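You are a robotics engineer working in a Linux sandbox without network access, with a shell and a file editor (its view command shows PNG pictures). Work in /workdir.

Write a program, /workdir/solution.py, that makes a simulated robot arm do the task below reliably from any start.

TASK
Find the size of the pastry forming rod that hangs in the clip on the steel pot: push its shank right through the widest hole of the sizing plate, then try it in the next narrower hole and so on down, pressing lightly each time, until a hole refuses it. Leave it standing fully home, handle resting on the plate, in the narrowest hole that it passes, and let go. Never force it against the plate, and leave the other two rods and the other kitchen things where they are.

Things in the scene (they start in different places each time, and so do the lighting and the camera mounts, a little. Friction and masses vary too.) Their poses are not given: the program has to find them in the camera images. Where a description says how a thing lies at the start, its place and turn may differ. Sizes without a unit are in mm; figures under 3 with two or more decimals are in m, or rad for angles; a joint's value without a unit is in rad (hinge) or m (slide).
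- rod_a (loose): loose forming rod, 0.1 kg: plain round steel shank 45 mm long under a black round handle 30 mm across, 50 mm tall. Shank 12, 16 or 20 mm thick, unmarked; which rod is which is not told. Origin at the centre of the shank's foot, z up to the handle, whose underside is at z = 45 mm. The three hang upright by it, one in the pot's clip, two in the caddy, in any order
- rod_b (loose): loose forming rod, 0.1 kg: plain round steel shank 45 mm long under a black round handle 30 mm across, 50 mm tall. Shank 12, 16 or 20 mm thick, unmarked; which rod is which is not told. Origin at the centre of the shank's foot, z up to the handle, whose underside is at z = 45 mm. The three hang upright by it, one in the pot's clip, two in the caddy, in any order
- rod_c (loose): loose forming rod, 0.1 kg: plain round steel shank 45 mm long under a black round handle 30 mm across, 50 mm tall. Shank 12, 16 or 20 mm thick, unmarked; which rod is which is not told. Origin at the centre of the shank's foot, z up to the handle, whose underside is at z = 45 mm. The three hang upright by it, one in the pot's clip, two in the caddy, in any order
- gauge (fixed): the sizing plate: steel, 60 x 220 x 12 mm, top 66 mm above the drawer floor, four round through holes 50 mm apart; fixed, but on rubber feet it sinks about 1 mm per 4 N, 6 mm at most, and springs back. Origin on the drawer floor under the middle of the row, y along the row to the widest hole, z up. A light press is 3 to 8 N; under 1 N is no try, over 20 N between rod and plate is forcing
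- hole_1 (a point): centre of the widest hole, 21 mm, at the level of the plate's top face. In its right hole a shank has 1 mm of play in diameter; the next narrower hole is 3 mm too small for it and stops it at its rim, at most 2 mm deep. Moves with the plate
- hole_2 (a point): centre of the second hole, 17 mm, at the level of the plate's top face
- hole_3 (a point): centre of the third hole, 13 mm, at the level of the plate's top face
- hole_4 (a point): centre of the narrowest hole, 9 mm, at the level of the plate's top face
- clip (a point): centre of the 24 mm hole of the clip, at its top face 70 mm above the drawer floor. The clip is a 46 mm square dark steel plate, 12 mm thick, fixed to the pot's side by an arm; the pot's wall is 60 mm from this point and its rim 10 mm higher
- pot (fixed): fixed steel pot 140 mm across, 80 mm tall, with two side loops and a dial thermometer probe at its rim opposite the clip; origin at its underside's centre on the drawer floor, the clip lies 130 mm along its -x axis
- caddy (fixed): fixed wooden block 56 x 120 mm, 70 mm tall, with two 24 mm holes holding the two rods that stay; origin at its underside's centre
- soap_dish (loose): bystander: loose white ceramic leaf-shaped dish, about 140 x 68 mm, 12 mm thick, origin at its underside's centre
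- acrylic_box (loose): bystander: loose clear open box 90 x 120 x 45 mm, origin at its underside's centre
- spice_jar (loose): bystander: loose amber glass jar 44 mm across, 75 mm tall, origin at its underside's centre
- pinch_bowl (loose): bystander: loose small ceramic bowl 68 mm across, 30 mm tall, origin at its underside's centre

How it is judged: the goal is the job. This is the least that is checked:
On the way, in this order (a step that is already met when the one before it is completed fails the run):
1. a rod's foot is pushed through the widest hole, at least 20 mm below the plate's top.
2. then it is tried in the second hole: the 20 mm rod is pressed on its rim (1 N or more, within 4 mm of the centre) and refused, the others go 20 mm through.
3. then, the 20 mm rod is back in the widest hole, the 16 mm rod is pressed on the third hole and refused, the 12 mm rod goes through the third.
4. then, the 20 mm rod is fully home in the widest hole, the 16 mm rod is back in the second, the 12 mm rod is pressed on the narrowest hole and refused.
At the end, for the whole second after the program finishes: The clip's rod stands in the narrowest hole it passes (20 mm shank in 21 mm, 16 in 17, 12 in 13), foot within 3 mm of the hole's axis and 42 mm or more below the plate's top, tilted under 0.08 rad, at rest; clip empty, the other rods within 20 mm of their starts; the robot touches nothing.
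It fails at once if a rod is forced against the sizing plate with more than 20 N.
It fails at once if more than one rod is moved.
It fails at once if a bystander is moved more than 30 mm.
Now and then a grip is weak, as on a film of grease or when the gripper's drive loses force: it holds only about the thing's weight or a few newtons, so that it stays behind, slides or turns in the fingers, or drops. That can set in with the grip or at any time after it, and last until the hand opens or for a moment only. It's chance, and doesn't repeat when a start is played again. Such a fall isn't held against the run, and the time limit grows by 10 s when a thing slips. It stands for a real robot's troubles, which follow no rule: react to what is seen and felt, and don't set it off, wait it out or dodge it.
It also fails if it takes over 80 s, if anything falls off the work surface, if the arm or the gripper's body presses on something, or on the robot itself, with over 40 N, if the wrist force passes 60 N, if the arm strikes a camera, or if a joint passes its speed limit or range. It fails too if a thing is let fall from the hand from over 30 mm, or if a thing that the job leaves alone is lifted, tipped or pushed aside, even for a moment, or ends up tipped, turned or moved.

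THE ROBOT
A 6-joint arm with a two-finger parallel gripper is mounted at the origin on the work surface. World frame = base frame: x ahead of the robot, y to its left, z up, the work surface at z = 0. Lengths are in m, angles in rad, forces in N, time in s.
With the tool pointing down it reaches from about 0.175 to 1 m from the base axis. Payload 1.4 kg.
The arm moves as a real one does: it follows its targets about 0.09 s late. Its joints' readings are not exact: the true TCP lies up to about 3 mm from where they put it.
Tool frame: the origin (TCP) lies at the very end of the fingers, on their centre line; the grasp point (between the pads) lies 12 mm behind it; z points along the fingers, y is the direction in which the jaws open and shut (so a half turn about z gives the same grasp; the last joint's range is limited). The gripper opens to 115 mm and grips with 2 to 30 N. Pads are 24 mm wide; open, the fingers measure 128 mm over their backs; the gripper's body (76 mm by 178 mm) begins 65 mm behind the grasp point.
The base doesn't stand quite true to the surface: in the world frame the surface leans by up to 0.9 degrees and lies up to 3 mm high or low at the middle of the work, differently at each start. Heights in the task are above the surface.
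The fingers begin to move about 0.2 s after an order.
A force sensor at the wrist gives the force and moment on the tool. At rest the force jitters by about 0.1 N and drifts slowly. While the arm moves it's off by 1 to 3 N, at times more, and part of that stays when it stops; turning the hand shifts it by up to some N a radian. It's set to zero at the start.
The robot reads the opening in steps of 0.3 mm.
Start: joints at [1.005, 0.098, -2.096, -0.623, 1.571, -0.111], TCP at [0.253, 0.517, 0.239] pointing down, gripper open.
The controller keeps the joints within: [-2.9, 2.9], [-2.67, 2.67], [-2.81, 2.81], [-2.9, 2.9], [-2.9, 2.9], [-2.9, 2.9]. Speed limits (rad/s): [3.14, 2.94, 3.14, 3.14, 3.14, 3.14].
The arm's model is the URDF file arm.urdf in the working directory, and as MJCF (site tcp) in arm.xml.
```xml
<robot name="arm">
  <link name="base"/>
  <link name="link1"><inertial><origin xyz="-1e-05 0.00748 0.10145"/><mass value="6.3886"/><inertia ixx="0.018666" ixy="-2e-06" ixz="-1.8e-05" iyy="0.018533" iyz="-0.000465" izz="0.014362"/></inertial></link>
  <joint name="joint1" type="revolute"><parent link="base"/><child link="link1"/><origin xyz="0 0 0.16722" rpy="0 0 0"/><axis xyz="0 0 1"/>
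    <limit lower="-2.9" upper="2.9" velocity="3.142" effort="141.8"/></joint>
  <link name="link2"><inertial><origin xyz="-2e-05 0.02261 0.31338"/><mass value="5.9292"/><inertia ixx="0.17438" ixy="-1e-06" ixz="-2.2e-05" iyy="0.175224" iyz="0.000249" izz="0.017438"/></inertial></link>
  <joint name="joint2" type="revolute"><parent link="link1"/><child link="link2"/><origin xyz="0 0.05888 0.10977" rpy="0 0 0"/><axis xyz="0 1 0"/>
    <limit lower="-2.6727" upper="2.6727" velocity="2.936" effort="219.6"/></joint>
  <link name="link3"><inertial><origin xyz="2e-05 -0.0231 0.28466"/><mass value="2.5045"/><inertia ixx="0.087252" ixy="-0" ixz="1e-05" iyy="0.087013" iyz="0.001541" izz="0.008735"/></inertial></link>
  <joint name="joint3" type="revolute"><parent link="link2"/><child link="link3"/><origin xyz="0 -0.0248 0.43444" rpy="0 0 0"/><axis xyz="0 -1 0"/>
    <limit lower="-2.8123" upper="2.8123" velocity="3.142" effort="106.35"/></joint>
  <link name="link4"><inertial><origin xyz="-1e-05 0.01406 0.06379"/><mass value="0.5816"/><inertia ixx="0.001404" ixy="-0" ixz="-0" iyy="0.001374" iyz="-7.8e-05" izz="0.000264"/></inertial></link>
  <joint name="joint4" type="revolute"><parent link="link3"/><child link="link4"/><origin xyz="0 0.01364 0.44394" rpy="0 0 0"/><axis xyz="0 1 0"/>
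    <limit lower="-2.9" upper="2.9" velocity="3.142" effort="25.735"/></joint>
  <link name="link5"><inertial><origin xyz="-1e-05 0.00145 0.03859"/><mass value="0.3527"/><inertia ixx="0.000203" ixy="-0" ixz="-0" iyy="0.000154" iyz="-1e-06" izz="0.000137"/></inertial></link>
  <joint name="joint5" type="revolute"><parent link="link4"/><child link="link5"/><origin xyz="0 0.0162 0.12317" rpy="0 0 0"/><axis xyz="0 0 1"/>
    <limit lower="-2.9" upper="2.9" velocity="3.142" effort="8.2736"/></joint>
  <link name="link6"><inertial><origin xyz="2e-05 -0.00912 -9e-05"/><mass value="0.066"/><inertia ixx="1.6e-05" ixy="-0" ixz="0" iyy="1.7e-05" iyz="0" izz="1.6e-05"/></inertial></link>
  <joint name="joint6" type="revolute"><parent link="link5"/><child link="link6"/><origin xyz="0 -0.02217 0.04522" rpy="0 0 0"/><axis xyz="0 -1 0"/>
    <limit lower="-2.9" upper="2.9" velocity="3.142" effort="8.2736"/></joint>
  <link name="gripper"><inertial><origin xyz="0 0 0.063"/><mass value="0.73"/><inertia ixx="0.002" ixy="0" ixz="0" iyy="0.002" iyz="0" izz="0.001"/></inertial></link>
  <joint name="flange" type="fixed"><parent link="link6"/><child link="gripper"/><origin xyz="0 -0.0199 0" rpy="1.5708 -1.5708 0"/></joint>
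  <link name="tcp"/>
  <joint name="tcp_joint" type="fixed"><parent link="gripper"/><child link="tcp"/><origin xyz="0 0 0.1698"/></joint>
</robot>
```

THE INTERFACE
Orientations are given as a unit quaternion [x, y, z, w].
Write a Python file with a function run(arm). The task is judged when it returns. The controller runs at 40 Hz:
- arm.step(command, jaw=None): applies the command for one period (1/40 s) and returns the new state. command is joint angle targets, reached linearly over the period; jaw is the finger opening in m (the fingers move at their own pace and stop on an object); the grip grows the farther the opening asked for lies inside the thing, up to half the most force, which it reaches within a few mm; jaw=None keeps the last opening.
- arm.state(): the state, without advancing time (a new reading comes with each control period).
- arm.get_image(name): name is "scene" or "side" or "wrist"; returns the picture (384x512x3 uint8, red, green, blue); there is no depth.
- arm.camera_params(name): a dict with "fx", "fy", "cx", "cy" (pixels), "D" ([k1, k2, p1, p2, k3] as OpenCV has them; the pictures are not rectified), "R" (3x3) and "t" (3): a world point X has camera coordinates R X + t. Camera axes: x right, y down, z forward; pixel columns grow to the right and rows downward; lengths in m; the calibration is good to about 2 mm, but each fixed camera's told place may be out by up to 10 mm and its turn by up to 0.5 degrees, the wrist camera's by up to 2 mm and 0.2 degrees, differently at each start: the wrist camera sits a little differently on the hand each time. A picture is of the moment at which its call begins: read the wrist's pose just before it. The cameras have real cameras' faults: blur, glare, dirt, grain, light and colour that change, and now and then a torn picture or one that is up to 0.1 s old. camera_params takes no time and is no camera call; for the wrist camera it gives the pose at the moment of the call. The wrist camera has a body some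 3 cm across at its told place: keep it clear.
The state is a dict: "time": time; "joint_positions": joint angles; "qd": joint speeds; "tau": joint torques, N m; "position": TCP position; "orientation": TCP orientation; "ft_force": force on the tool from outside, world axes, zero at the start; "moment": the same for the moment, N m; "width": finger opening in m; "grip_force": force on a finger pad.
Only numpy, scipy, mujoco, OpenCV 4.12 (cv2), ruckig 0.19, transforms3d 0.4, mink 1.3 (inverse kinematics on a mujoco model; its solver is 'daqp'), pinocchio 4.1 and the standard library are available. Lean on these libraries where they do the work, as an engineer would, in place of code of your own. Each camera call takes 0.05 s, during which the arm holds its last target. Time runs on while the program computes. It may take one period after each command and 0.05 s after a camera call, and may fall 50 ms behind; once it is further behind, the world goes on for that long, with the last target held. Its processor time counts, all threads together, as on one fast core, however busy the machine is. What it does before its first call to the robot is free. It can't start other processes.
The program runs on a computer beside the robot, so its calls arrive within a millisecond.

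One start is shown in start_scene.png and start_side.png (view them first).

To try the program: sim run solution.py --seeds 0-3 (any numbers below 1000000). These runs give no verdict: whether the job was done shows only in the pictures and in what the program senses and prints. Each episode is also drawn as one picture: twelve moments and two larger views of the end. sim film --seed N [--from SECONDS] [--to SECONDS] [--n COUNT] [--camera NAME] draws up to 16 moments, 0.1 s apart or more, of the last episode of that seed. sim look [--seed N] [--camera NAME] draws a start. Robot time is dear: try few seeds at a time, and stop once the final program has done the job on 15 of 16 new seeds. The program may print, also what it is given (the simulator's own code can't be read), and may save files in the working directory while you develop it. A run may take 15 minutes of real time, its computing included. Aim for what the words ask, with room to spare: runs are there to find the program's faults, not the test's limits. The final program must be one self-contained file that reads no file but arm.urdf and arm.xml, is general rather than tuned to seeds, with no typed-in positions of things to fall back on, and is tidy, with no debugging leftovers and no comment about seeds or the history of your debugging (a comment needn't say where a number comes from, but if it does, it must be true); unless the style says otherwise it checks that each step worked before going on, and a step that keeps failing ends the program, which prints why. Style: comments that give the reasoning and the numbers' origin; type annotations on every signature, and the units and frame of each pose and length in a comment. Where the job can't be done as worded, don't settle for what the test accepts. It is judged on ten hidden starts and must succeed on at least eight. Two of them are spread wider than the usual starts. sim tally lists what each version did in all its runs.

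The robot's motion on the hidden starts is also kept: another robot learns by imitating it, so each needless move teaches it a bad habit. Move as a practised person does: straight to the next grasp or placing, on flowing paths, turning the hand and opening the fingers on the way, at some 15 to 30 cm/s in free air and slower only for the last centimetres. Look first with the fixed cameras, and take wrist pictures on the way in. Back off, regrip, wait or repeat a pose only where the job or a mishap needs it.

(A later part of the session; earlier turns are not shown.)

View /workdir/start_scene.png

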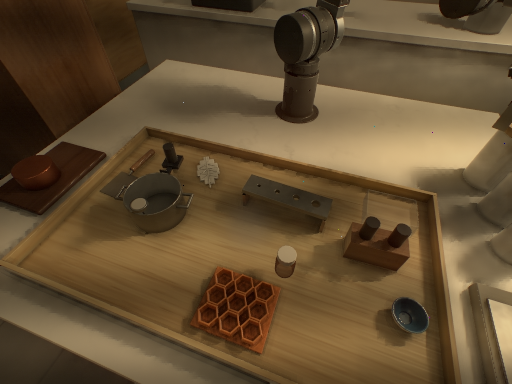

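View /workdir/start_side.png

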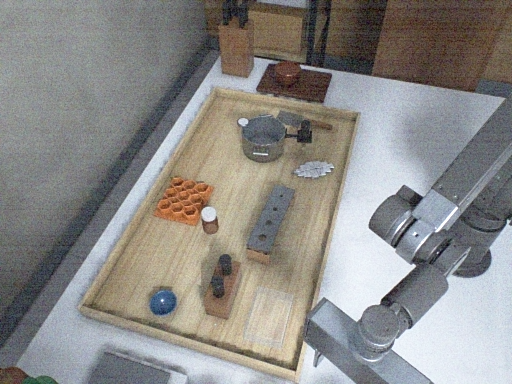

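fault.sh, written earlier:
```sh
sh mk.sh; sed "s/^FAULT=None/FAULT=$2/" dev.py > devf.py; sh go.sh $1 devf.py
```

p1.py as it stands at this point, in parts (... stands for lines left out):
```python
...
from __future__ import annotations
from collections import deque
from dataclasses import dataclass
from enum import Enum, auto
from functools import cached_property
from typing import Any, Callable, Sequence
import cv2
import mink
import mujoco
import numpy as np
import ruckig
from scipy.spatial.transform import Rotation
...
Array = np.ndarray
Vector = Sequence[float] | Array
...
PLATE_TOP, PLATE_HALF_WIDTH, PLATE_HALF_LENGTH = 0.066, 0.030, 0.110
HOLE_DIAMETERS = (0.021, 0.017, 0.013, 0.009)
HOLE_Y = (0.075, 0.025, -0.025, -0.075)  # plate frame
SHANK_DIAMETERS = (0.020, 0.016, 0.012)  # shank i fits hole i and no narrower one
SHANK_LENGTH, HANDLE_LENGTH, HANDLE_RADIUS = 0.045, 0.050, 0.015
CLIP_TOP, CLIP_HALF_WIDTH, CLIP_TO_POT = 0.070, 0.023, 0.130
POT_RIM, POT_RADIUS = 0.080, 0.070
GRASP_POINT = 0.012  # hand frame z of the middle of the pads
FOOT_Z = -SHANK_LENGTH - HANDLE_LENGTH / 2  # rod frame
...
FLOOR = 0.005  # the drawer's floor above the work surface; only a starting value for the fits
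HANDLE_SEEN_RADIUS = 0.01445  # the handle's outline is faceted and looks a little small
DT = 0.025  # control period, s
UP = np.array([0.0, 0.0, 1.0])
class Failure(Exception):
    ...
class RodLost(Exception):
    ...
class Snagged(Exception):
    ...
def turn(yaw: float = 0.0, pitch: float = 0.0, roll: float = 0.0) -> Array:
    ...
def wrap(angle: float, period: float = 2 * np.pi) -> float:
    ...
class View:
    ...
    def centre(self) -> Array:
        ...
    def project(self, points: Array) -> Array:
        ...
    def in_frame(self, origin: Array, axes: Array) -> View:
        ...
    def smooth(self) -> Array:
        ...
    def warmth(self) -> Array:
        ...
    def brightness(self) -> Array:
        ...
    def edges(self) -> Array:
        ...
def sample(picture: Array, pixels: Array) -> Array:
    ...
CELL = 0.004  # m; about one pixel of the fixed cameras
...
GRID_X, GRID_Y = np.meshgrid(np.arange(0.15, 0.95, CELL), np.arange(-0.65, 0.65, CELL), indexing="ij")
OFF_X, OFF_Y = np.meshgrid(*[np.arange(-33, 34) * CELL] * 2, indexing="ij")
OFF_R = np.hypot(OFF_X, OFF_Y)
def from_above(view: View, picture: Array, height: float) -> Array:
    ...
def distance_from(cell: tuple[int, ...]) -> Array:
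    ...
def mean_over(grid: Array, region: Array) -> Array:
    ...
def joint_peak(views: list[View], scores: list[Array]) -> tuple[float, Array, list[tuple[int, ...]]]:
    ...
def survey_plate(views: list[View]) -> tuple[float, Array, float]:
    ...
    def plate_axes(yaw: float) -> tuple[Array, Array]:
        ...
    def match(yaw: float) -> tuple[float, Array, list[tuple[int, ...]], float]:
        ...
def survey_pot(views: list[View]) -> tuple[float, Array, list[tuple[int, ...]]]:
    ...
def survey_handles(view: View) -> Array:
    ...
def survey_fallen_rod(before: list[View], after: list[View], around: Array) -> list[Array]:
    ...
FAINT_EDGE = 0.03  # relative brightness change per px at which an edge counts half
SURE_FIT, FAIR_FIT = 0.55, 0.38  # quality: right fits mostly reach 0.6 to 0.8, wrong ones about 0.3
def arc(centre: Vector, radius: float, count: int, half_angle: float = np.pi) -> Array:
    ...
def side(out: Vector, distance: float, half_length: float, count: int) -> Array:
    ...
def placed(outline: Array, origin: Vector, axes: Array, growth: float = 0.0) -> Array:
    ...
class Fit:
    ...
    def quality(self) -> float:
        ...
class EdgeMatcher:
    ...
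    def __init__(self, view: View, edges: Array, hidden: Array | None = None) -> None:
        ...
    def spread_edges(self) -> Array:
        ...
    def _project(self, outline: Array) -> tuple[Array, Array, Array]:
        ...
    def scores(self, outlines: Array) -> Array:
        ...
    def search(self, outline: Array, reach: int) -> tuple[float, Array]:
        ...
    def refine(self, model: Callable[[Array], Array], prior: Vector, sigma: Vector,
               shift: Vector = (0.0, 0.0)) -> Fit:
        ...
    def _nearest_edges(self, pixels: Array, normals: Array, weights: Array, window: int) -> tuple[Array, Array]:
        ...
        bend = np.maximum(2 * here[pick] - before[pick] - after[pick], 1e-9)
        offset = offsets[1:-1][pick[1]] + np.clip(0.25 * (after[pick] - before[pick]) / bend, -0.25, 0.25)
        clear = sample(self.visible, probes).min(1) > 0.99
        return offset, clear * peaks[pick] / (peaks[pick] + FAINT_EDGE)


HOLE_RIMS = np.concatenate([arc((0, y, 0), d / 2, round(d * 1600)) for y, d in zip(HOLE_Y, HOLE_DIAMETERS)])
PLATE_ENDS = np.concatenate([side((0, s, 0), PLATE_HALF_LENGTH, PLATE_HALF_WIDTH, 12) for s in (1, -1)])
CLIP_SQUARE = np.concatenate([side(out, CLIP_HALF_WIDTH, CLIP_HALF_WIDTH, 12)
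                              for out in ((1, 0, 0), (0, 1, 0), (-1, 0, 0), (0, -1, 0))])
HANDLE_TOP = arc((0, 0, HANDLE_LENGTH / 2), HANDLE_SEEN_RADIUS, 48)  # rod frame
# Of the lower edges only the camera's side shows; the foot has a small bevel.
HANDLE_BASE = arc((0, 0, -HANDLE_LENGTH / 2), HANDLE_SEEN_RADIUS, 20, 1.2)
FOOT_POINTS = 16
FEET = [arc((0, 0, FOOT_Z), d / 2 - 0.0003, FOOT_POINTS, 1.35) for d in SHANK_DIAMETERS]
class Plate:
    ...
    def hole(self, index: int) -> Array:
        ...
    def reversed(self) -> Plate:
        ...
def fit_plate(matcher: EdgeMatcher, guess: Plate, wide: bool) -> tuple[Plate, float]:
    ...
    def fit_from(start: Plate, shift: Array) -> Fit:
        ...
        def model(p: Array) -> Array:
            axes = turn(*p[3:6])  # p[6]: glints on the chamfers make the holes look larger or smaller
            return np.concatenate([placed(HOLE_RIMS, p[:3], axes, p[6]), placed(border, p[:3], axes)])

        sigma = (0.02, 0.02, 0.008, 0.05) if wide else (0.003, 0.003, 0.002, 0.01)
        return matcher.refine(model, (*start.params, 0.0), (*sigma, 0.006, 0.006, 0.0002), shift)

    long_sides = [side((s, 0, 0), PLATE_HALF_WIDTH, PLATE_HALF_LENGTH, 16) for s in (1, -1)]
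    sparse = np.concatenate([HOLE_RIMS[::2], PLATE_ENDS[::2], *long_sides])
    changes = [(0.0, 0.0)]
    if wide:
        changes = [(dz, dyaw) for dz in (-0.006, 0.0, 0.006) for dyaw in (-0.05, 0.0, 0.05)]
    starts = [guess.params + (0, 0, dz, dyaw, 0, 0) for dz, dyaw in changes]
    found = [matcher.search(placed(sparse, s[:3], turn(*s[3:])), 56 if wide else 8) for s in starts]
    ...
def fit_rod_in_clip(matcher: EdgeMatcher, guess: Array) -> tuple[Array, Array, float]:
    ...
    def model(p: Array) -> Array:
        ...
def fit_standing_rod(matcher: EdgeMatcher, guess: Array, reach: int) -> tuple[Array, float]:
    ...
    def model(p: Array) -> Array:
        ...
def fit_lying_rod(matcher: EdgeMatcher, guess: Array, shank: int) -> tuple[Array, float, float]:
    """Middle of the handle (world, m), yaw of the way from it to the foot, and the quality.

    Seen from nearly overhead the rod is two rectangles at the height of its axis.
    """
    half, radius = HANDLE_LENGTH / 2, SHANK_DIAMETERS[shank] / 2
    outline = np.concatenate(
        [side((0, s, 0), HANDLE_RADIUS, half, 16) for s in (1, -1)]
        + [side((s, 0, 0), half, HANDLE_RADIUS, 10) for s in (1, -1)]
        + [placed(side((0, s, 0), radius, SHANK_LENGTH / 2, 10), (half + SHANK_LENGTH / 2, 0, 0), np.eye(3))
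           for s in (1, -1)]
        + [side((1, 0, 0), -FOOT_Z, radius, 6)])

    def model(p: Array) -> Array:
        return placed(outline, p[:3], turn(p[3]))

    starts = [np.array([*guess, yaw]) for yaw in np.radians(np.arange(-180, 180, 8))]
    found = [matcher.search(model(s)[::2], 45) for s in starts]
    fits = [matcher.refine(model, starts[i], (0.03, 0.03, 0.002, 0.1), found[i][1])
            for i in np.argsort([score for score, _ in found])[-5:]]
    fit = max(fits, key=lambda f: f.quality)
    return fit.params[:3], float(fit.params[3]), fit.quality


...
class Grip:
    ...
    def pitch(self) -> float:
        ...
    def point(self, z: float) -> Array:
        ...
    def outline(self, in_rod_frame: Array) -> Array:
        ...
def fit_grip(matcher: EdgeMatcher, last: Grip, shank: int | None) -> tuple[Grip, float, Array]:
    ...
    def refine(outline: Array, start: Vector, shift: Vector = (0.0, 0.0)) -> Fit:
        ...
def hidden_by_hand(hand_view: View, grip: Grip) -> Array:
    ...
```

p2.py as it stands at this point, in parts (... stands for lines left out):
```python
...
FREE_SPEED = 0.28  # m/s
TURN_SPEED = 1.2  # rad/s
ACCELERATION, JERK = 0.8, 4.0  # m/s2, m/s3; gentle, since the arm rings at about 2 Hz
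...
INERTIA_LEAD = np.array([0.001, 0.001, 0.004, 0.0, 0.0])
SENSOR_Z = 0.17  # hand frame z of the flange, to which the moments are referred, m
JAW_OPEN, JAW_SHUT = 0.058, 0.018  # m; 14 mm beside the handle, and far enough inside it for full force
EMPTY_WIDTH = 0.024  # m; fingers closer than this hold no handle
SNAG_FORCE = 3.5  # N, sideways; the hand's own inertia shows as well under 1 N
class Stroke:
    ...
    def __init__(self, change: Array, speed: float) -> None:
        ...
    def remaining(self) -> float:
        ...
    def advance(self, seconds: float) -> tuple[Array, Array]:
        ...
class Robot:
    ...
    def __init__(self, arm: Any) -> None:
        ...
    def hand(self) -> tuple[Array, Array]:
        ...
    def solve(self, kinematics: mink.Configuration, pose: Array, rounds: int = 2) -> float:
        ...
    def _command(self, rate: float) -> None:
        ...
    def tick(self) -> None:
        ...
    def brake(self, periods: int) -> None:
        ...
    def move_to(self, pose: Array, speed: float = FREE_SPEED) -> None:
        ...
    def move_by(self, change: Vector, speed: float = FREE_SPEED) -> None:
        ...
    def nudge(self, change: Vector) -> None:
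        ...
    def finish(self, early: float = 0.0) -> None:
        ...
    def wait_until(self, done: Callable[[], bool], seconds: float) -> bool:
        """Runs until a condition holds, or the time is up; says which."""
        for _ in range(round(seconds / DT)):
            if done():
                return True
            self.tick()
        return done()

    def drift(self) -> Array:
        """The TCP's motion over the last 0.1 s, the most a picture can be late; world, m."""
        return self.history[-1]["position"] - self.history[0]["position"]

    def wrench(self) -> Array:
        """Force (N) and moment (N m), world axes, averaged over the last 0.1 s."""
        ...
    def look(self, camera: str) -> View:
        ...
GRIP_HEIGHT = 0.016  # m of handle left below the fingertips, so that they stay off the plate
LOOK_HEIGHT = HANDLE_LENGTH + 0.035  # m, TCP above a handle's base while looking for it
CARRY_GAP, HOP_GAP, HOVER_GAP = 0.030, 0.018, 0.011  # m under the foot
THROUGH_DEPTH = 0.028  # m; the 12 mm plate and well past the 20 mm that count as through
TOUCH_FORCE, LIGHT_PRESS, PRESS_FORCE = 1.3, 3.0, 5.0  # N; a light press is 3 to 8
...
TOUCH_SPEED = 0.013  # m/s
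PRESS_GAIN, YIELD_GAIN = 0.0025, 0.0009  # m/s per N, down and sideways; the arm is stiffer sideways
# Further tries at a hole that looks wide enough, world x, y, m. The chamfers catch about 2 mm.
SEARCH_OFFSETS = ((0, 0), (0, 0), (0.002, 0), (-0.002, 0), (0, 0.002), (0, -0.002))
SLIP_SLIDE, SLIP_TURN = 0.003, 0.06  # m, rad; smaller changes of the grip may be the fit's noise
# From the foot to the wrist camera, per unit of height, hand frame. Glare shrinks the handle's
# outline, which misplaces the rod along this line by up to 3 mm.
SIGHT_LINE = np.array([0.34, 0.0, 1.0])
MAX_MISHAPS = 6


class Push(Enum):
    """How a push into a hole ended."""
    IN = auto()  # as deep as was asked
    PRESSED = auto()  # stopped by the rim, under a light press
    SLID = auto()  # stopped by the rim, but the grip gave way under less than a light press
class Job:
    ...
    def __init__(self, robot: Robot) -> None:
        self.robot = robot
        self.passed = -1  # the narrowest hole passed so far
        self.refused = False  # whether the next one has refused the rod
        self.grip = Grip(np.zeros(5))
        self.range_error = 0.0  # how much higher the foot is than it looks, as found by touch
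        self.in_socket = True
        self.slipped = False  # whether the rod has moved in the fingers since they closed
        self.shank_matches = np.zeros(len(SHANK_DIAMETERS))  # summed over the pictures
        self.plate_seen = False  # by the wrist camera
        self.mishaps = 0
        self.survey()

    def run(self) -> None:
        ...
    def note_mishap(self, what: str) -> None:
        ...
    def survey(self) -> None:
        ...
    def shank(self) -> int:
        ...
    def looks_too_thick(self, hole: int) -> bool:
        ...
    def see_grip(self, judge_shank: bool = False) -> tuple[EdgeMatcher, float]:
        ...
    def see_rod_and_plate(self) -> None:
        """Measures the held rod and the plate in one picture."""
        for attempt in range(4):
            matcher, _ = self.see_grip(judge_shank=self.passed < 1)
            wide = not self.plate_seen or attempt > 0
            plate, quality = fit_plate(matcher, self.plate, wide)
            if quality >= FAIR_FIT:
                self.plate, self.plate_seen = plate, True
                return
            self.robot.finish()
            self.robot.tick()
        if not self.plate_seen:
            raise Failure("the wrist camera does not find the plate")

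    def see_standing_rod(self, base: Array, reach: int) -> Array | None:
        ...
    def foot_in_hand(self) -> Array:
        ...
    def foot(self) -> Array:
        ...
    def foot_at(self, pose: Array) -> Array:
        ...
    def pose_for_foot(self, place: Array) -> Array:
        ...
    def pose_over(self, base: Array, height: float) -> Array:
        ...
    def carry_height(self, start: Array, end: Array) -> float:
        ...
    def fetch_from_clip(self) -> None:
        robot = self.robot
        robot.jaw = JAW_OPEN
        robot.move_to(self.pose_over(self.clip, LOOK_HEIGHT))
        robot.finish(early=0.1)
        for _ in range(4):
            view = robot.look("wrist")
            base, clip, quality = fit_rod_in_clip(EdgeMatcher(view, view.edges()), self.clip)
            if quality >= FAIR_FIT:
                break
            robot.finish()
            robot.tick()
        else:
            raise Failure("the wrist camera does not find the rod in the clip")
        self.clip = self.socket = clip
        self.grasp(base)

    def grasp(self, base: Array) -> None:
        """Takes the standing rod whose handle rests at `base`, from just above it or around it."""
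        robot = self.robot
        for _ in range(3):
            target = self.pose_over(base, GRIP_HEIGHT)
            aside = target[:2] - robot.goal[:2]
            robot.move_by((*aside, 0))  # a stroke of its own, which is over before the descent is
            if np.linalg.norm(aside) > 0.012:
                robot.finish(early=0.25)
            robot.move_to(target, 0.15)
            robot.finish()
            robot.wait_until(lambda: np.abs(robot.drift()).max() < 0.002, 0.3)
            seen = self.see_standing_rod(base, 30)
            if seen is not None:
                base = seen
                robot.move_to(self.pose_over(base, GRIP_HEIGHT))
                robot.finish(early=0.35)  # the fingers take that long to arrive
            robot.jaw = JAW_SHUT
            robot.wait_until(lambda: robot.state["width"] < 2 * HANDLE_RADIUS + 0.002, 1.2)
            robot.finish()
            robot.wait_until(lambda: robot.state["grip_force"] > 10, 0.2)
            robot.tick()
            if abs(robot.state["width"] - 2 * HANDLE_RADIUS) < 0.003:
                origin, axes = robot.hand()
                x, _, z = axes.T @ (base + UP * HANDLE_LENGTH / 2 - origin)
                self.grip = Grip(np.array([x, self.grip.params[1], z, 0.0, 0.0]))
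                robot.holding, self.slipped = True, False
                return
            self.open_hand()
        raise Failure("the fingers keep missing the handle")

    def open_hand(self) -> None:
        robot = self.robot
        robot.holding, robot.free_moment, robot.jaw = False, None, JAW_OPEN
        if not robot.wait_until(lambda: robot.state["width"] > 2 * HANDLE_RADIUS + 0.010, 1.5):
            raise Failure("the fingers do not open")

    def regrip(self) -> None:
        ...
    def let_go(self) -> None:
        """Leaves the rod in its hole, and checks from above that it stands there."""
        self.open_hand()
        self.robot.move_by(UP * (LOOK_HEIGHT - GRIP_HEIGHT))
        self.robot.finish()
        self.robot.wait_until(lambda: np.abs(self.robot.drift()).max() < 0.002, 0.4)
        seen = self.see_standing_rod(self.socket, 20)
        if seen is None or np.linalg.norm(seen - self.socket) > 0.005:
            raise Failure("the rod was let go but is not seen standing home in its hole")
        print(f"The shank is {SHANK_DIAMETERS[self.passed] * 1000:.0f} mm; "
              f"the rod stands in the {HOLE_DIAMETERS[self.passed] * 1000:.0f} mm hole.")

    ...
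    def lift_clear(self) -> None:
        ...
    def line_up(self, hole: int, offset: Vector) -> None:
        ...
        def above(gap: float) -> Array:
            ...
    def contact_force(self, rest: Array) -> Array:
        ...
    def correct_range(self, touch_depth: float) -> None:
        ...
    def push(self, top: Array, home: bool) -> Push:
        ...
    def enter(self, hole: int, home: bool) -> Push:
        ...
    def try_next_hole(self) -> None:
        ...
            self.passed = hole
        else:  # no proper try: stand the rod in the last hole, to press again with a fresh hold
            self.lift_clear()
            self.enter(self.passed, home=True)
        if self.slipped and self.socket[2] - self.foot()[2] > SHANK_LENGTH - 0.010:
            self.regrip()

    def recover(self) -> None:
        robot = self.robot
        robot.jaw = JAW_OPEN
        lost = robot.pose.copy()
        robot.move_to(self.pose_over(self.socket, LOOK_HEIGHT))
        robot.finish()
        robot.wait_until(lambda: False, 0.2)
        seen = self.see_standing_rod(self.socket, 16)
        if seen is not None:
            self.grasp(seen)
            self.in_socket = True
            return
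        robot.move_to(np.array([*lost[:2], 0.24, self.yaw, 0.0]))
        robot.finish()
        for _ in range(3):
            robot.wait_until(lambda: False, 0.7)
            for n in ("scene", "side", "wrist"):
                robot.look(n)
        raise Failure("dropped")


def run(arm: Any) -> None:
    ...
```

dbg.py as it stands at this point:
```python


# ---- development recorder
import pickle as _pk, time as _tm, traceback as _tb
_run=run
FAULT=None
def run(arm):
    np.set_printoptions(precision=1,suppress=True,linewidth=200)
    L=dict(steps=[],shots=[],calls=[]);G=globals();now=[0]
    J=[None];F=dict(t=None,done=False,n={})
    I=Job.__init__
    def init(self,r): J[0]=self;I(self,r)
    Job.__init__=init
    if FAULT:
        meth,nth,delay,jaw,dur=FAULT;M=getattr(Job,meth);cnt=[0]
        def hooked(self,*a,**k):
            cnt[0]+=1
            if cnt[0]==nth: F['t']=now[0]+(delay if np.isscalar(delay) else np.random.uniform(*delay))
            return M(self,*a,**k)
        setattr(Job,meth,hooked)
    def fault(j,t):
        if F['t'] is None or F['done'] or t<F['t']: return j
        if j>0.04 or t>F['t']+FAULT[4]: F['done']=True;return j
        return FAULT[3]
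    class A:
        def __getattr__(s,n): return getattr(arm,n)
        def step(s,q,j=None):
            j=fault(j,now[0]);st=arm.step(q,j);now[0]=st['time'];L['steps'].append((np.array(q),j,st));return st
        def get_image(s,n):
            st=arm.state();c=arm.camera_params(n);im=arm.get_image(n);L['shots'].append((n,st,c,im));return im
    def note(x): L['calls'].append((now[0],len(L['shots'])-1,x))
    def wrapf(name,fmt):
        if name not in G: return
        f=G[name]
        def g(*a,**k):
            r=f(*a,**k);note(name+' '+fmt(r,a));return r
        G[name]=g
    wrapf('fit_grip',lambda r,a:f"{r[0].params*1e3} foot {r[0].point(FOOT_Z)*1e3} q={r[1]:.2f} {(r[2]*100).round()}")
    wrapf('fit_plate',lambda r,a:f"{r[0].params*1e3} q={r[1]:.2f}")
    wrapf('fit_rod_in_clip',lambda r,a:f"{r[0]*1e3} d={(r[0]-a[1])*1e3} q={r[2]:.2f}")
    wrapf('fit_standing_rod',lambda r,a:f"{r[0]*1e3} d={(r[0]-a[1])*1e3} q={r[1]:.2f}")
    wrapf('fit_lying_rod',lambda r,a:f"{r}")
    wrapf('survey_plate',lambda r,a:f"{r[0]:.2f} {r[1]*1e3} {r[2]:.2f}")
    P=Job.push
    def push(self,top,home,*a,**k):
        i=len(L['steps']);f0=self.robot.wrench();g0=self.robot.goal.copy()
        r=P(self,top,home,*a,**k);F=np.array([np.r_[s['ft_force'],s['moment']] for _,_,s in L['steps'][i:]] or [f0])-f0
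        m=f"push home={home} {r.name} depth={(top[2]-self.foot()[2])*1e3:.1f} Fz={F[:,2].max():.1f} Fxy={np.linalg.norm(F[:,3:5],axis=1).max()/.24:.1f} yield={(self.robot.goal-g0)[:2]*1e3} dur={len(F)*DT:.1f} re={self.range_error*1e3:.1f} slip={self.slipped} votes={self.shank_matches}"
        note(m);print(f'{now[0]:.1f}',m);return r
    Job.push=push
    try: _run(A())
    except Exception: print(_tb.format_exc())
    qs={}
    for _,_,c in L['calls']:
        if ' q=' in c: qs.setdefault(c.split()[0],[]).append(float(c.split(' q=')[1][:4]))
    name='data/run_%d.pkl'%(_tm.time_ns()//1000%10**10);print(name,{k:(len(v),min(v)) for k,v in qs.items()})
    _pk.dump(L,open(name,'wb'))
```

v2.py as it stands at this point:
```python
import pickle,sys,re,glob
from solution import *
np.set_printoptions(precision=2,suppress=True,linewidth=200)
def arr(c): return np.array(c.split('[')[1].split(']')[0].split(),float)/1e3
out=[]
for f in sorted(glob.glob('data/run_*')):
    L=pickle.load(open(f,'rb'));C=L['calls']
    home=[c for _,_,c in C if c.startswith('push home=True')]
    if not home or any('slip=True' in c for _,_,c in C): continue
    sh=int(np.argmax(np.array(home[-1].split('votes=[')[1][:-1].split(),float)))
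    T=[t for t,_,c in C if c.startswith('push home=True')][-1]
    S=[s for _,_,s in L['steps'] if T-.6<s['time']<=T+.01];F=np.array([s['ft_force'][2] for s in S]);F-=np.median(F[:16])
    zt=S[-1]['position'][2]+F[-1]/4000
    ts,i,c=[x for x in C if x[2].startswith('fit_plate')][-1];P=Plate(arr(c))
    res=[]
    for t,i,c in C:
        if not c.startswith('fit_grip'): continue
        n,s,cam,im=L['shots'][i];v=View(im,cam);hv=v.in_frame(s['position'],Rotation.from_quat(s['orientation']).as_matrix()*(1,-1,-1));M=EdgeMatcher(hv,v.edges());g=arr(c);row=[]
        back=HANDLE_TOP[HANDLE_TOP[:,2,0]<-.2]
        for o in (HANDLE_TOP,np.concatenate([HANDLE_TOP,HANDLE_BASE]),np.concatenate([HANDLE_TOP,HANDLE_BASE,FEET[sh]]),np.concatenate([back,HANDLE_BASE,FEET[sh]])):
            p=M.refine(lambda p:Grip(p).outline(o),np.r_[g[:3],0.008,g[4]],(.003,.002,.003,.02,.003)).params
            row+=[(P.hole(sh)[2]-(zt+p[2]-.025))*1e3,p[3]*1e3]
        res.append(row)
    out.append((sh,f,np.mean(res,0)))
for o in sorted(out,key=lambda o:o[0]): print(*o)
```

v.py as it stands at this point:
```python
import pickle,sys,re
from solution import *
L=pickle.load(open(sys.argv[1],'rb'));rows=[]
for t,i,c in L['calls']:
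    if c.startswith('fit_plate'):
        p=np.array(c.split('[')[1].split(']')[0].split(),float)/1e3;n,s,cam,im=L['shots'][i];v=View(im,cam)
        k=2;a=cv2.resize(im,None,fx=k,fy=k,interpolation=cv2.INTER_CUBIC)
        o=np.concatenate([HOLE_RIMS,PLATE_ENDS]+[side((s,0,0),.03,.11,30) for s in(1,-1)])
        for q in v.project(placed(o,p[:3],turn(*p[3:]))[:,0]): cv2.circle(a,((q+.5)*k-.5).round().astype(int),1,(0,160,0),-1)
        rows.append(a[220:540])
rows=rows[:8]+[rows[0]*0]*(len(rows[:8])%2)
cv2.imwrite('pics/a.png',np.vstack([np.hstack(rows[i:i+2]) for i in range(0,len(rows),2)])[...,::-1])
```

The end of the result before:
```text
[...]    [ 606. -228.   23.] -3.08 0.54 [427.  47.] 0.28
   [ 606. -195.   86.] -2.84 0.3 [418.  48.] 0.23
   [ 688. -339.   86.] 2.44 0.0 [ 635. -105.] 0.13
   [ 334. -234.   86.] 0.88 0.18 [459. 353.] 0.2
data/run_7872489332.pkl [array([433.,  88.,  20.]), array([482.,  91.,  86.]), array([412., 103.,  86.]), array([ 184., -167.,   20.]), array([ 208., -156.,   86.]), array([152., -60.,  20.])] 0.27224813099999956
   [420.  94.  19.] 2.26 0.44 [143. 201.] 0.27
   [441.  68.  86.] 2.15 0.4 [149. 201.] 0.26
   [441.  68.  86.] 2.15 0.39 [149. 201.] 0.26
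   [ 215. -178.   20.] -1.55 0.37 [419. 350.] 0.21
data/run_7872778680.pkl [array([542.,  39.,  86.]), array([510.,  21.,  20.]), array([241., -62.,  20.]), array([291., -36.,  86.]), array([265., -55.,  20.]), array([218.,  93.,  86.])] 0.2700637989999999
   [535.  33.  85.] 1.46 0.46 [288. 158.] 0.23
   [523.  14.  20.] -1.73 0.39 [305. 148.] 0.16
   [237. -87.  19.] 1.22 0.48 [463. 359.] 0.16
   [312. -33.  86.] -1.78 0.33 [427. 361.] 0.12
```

```bash
cd /workdir; python3 - <<'E'
s=open('p1.py').read()
s=s.replace('''    fit = max(fits, key=lambda f: f.quality)
    return fit.params[:3], float(fit.params[3]), fit.quality
''','''    brightness = matcher.view.brightness()

    def quality(fit: Fit) -> float:
        """The wood's grain is full of straight edges, so the handle must also be dark."""
        inside, outside = (sample(brightness, matcher.view.project(
            placed(outline[:42], fit.params[:3], turn(fit.params[3]), growth)[None, :, 0])) for growth in (-0.005, 0.008))
        return fit.quality * float(np.clip(np.median(outside - inside) / 0.3, 0, 1))

    fit = max(fits, key=quality)
    return fit.params[:3], float(fit.params[3]), quality(fit)
''').replace("for s in (1, -1)]\n        + [side((s, 0, 0), half, HANDLE_RADIUS, 10) for s in (1, -1)]","for s in (1, -1)]\n        + [side((s, 0, 0), half, HANDLE_RADIUS, 10) for s in (-1, 1)]")
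open('p1.py','w').write(s)
s=open('p2.py').read()
a=s.index("    def recover(");b=s.index("def run(arm")
s=s[:a]+'''    # ---- getting back a rod that has left the fingers

    def recover(self) -> None:
        """Takes the rod again, wherever it has come to rest."""
        robot = self.robot
        robot.jaw = JAW_OPEN
        lost = robot.pose[:3].copy()
        socket = min([self.clip, *map(self.plate.hole, range(len(HOLE_Y)))],
                     key=lambda place: np.linalg.norm((place - lost)[:2]))
        robot.move_by(UP * max(socket[2] + LOOK_HEIGHT - lost[2], 0.020))
        if np.linalg.norm((socket - lost)[:2]) < 0.030:
            robot.move_to(self.pose_over(socket, robot.goal[2] - socket[2]))
            robot.settle()
            for base in (socket, socket + UP * SHANK_LENGTH):  # home in the hole, or standing on its rim
                seen = self.see_standing_rod(base, 12)
                if seen is not None:
                    self.socket, self.in_socket = socket, base is socket
                    self.grasp(seen)
                    return
        self.pinch_lying_rod(*self.find_fallen_rod(lost))
        self.swing_upright()

    def find_fallen_rod(self, lost: Array) -> tuple[Array, float]:
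        """Middle of the lying rod's handle, and the yaw of the way from it to the foot."""
        robot = self.robot
        robot.move_to(np.array([*lost[:2], FLOOR + 0.24, self.yaw, 0.0]))  # out of the cameras' way
        robot.settle()
        views = [robot.look(name) for name in ("scene", "side")]
        for guess in survey_fallen_rod(self.first_views, views, lost)[:3]:
            # The camera nearly overhead, and the fingers above the tallest things.
            place = guess[:2] - 0.035 * turn(self.yaw)[:2, 0]
            robot.move_to(np.array([*place, max(guess[2] + 0.11, FLOOR + 0.145), self.yaw, 0.0]))
            robot.settle()
            if self.plate_seen:
                guess[2] += self.plate.params[2] - FLOOR - PLATE_TOP
            view = robot.look("wrist")
            middle, yaw, quality = fit_lying_rod(EdgeMatcher(view, view.edges()), guess, self.shank)
            if quality >= FAIR_FIT:
                return middle, yaw
        raise Failure("the rod fell and cannot be found")

    def pinch_lying_rod(self, middle: Array, yaw: float) -> None:
        """Grips the last part of the lying handle from above, with the shank on the camera's side."""
        robot = self.robot
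        place = middle - turn(yaw)[:, 0] * (HANDLE_LENGTH / 2 + PAD_HALF_WIDTH - PINCH_LENGTH)
        # The last joint covers all but a narrow sector; there the closing pads turn the rod a little.
        arm_yaw = robot.state["joint_positions"][0]
        yaw = arm_yaw + np.clip(wrap(yaw - arm_yaw), -2.7, 2.7)
        robot.jaw = 2 * HANDLE_RADIUS + 0.016
        robot.move_to(np.array([*place[:2], robot.goal[2], yaw, 0.0]))
        robot.settle()
        rest = robot.wrench()
        robot.move_to(np.array([*place[:2], place[2] - 0.009, yaw, 0.0]), 0.06)
        while robot.strokes:
            robot.tick()
            if robot.state["ft_force"][2] - rest[2] > 5:
                robot.brake(1)
                robot.move_by(UP * 0.02)
                robot.finish()
                raise Failure("the rod fell where the hand cannot get at it")
        robot.settle()
        if not self.close_hand():
            raise Failure("the fingers missed the fallen rod")

    def swing_upright(self) -> None:
        robot = self.robot
        robot.holding = False
        robot.move_by(UP * 0.075, 0.15)
        robot.settle()
        for k, jaw in enumerate(np.arange(0.0255, 0.0302, 0.00005)):
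            robot.jaw = jaw
            robot.tick()
            if k % 4 == 0:
                robot.look("wrist")
                print(round(jaw*1e3,2), round(robot.state["grip_force"],2), robot.state["width"], robot.wrench()[3:]*100, end=';')
        raise Failure("experiment")


'''+s[b:]
a=s.index("            robot.jaw = JAW_SHUT\n");b=s.index("                origin, axes = robot.hand()\n                x, _, z")
s=s[:a]+"            if self.close_hand():\n"+s[b:]
s=s.replace("                robot.holding, self.slipped = True, False\n","                self.slipped = False\n")
s=s.replace('''    def open_hand(''','''    def close_hand(self) -> bool:
        """Shuts the fingers; says whether they hold something as thick as the handle."""
        robot = self.robot
        robot.jaw = JAW_SHUT
        robot.wait_until(lambda: robot.state["width"] < 2 * HANDLE_RADIUS + 0.002, 1.2)
        robot.finish()
        robot.wait_until(lambda: robot.state["grip_force"] > 10, 0.2)
        robot.tick()
        robot.holding = abs(robot.state["width"] - 2 * HANDLE_RADIUS) < 0.003
        return robot.holding

    def open_hand(''')
s=s.replace('''    def drift(self)''','''    def settle(self) -> None:
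        """Finishes the strokes and lets the arm come near enough to rest for a picture."""
        self.finish()
        self.wait_until(lambda: np.abs(self.drift()).max() < 0.002, 0.4)

    def drift(self)''')
s=s.replace('''            robot.finish()
            robot.wait_until(lambda: np.abs(robot.drift()).max() < 0.002, 0.3)
''','''            robot.settle()
''').replace('''        self.robot.finish()
        self.robot.wait_until(lambda: np.abs(self.robot.drift()).max() < 0.002, 0.4)
''','''        self.robot.settle()
''')
s=s.replace("MAX_MISHAPS = 6","PAD_HALF_WIDTH, PINCH_LENGTH = 0.012, 0.016  # m; the part of a lying handle that the pads cover\nMAX_MISHAPS = 6")
open('p2.py','w').write(s)
s=open('dbg.py').read()
s=s.replace('lambda r,a:f"{r}")','lambda r,a:f"{r[0]*1e3} d={(r[0]-a[1])*1e3} yaw={r[1]:.2f} q={r[2]:.2f}")')
open('dbg.py','w').write(s)
E
sh fault.sh 15,18 "('line_up',1,(0.3,1.0),0.033,0.5)"; python3 - <<'E'
import pickle,cv2,numpy as np,glob,os
rows=[]
for f in sorted(glob.glob('data/run_*'),key=os.path.getmtime)[-2:]:
    L=pickle.load(open(f,'rb'));S=L['shots'];print([c for c in L['calls'] if 'lying' in c[2]])
    ims=[S[i][3][:,100:400] for i in(-25,-24,-12,-9,-7,-6,-5,-4,-3,-2,-1,-1) if -i<=len(S)]
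    ims+=[ims[0]]*(12-len(ims));rows+=[np.hstack(ims[:6]),np.hstack(ims[6:])]
cv2.imwrite('pics/a.png',np.vstack(rows)[...,::-1])
E
```

View /workdir/pics/a.png

```text
seed 15: ran (16.5 s, 0.42 s of it while the program computed)
   {'wrist_N': 30.68, 'joint_speed': 0.4}
    7.9 s: the rod slipped out of the fingers
    Stopped: the rod fell where the hand cannot get at it.
    data/run_8031365129.pkl {'rod_in_clip': (1, 0.63), 'standing_rod': (5, 0.16), 'grip': (1, 0.68), 'lying_rod': (1, 0.57)}
seed 18: ran (17.29 s, 0.54 s of it while the program computed)
   {'wrist_N': 10.35, 'joint_speed': 0.41}
    8.6 s: the rod slipped out of the fingers
    Stopped: the rod fell where the hand cannot get at it.
    data/run_8035721805.pkl {'rod_in_clip': (1, 0.62), 'standing_rod': (5, 0.2), 'grip': (1, 0.63), 'lying_rod': (2, 0.37)}
2 run
[(10.9, 11, 'fit_lying_rod [484.2 -27.3  19.6] d=[ 12.9 -12.9  -0.4] yaw=1.45 q=0.57')]
[(11.2917, 11, 'fit_lying_rod [522.3  31.   86.6] d=[-4.8 -6.6  0.6] yaw=1.47 q=0.37'), (12.1667, 12, 'fit_lying_rod [490.9 -12.7  19.2] d=[ -6.5 -28.5  -0.8] yaw=1.28 q=0.40')]
```

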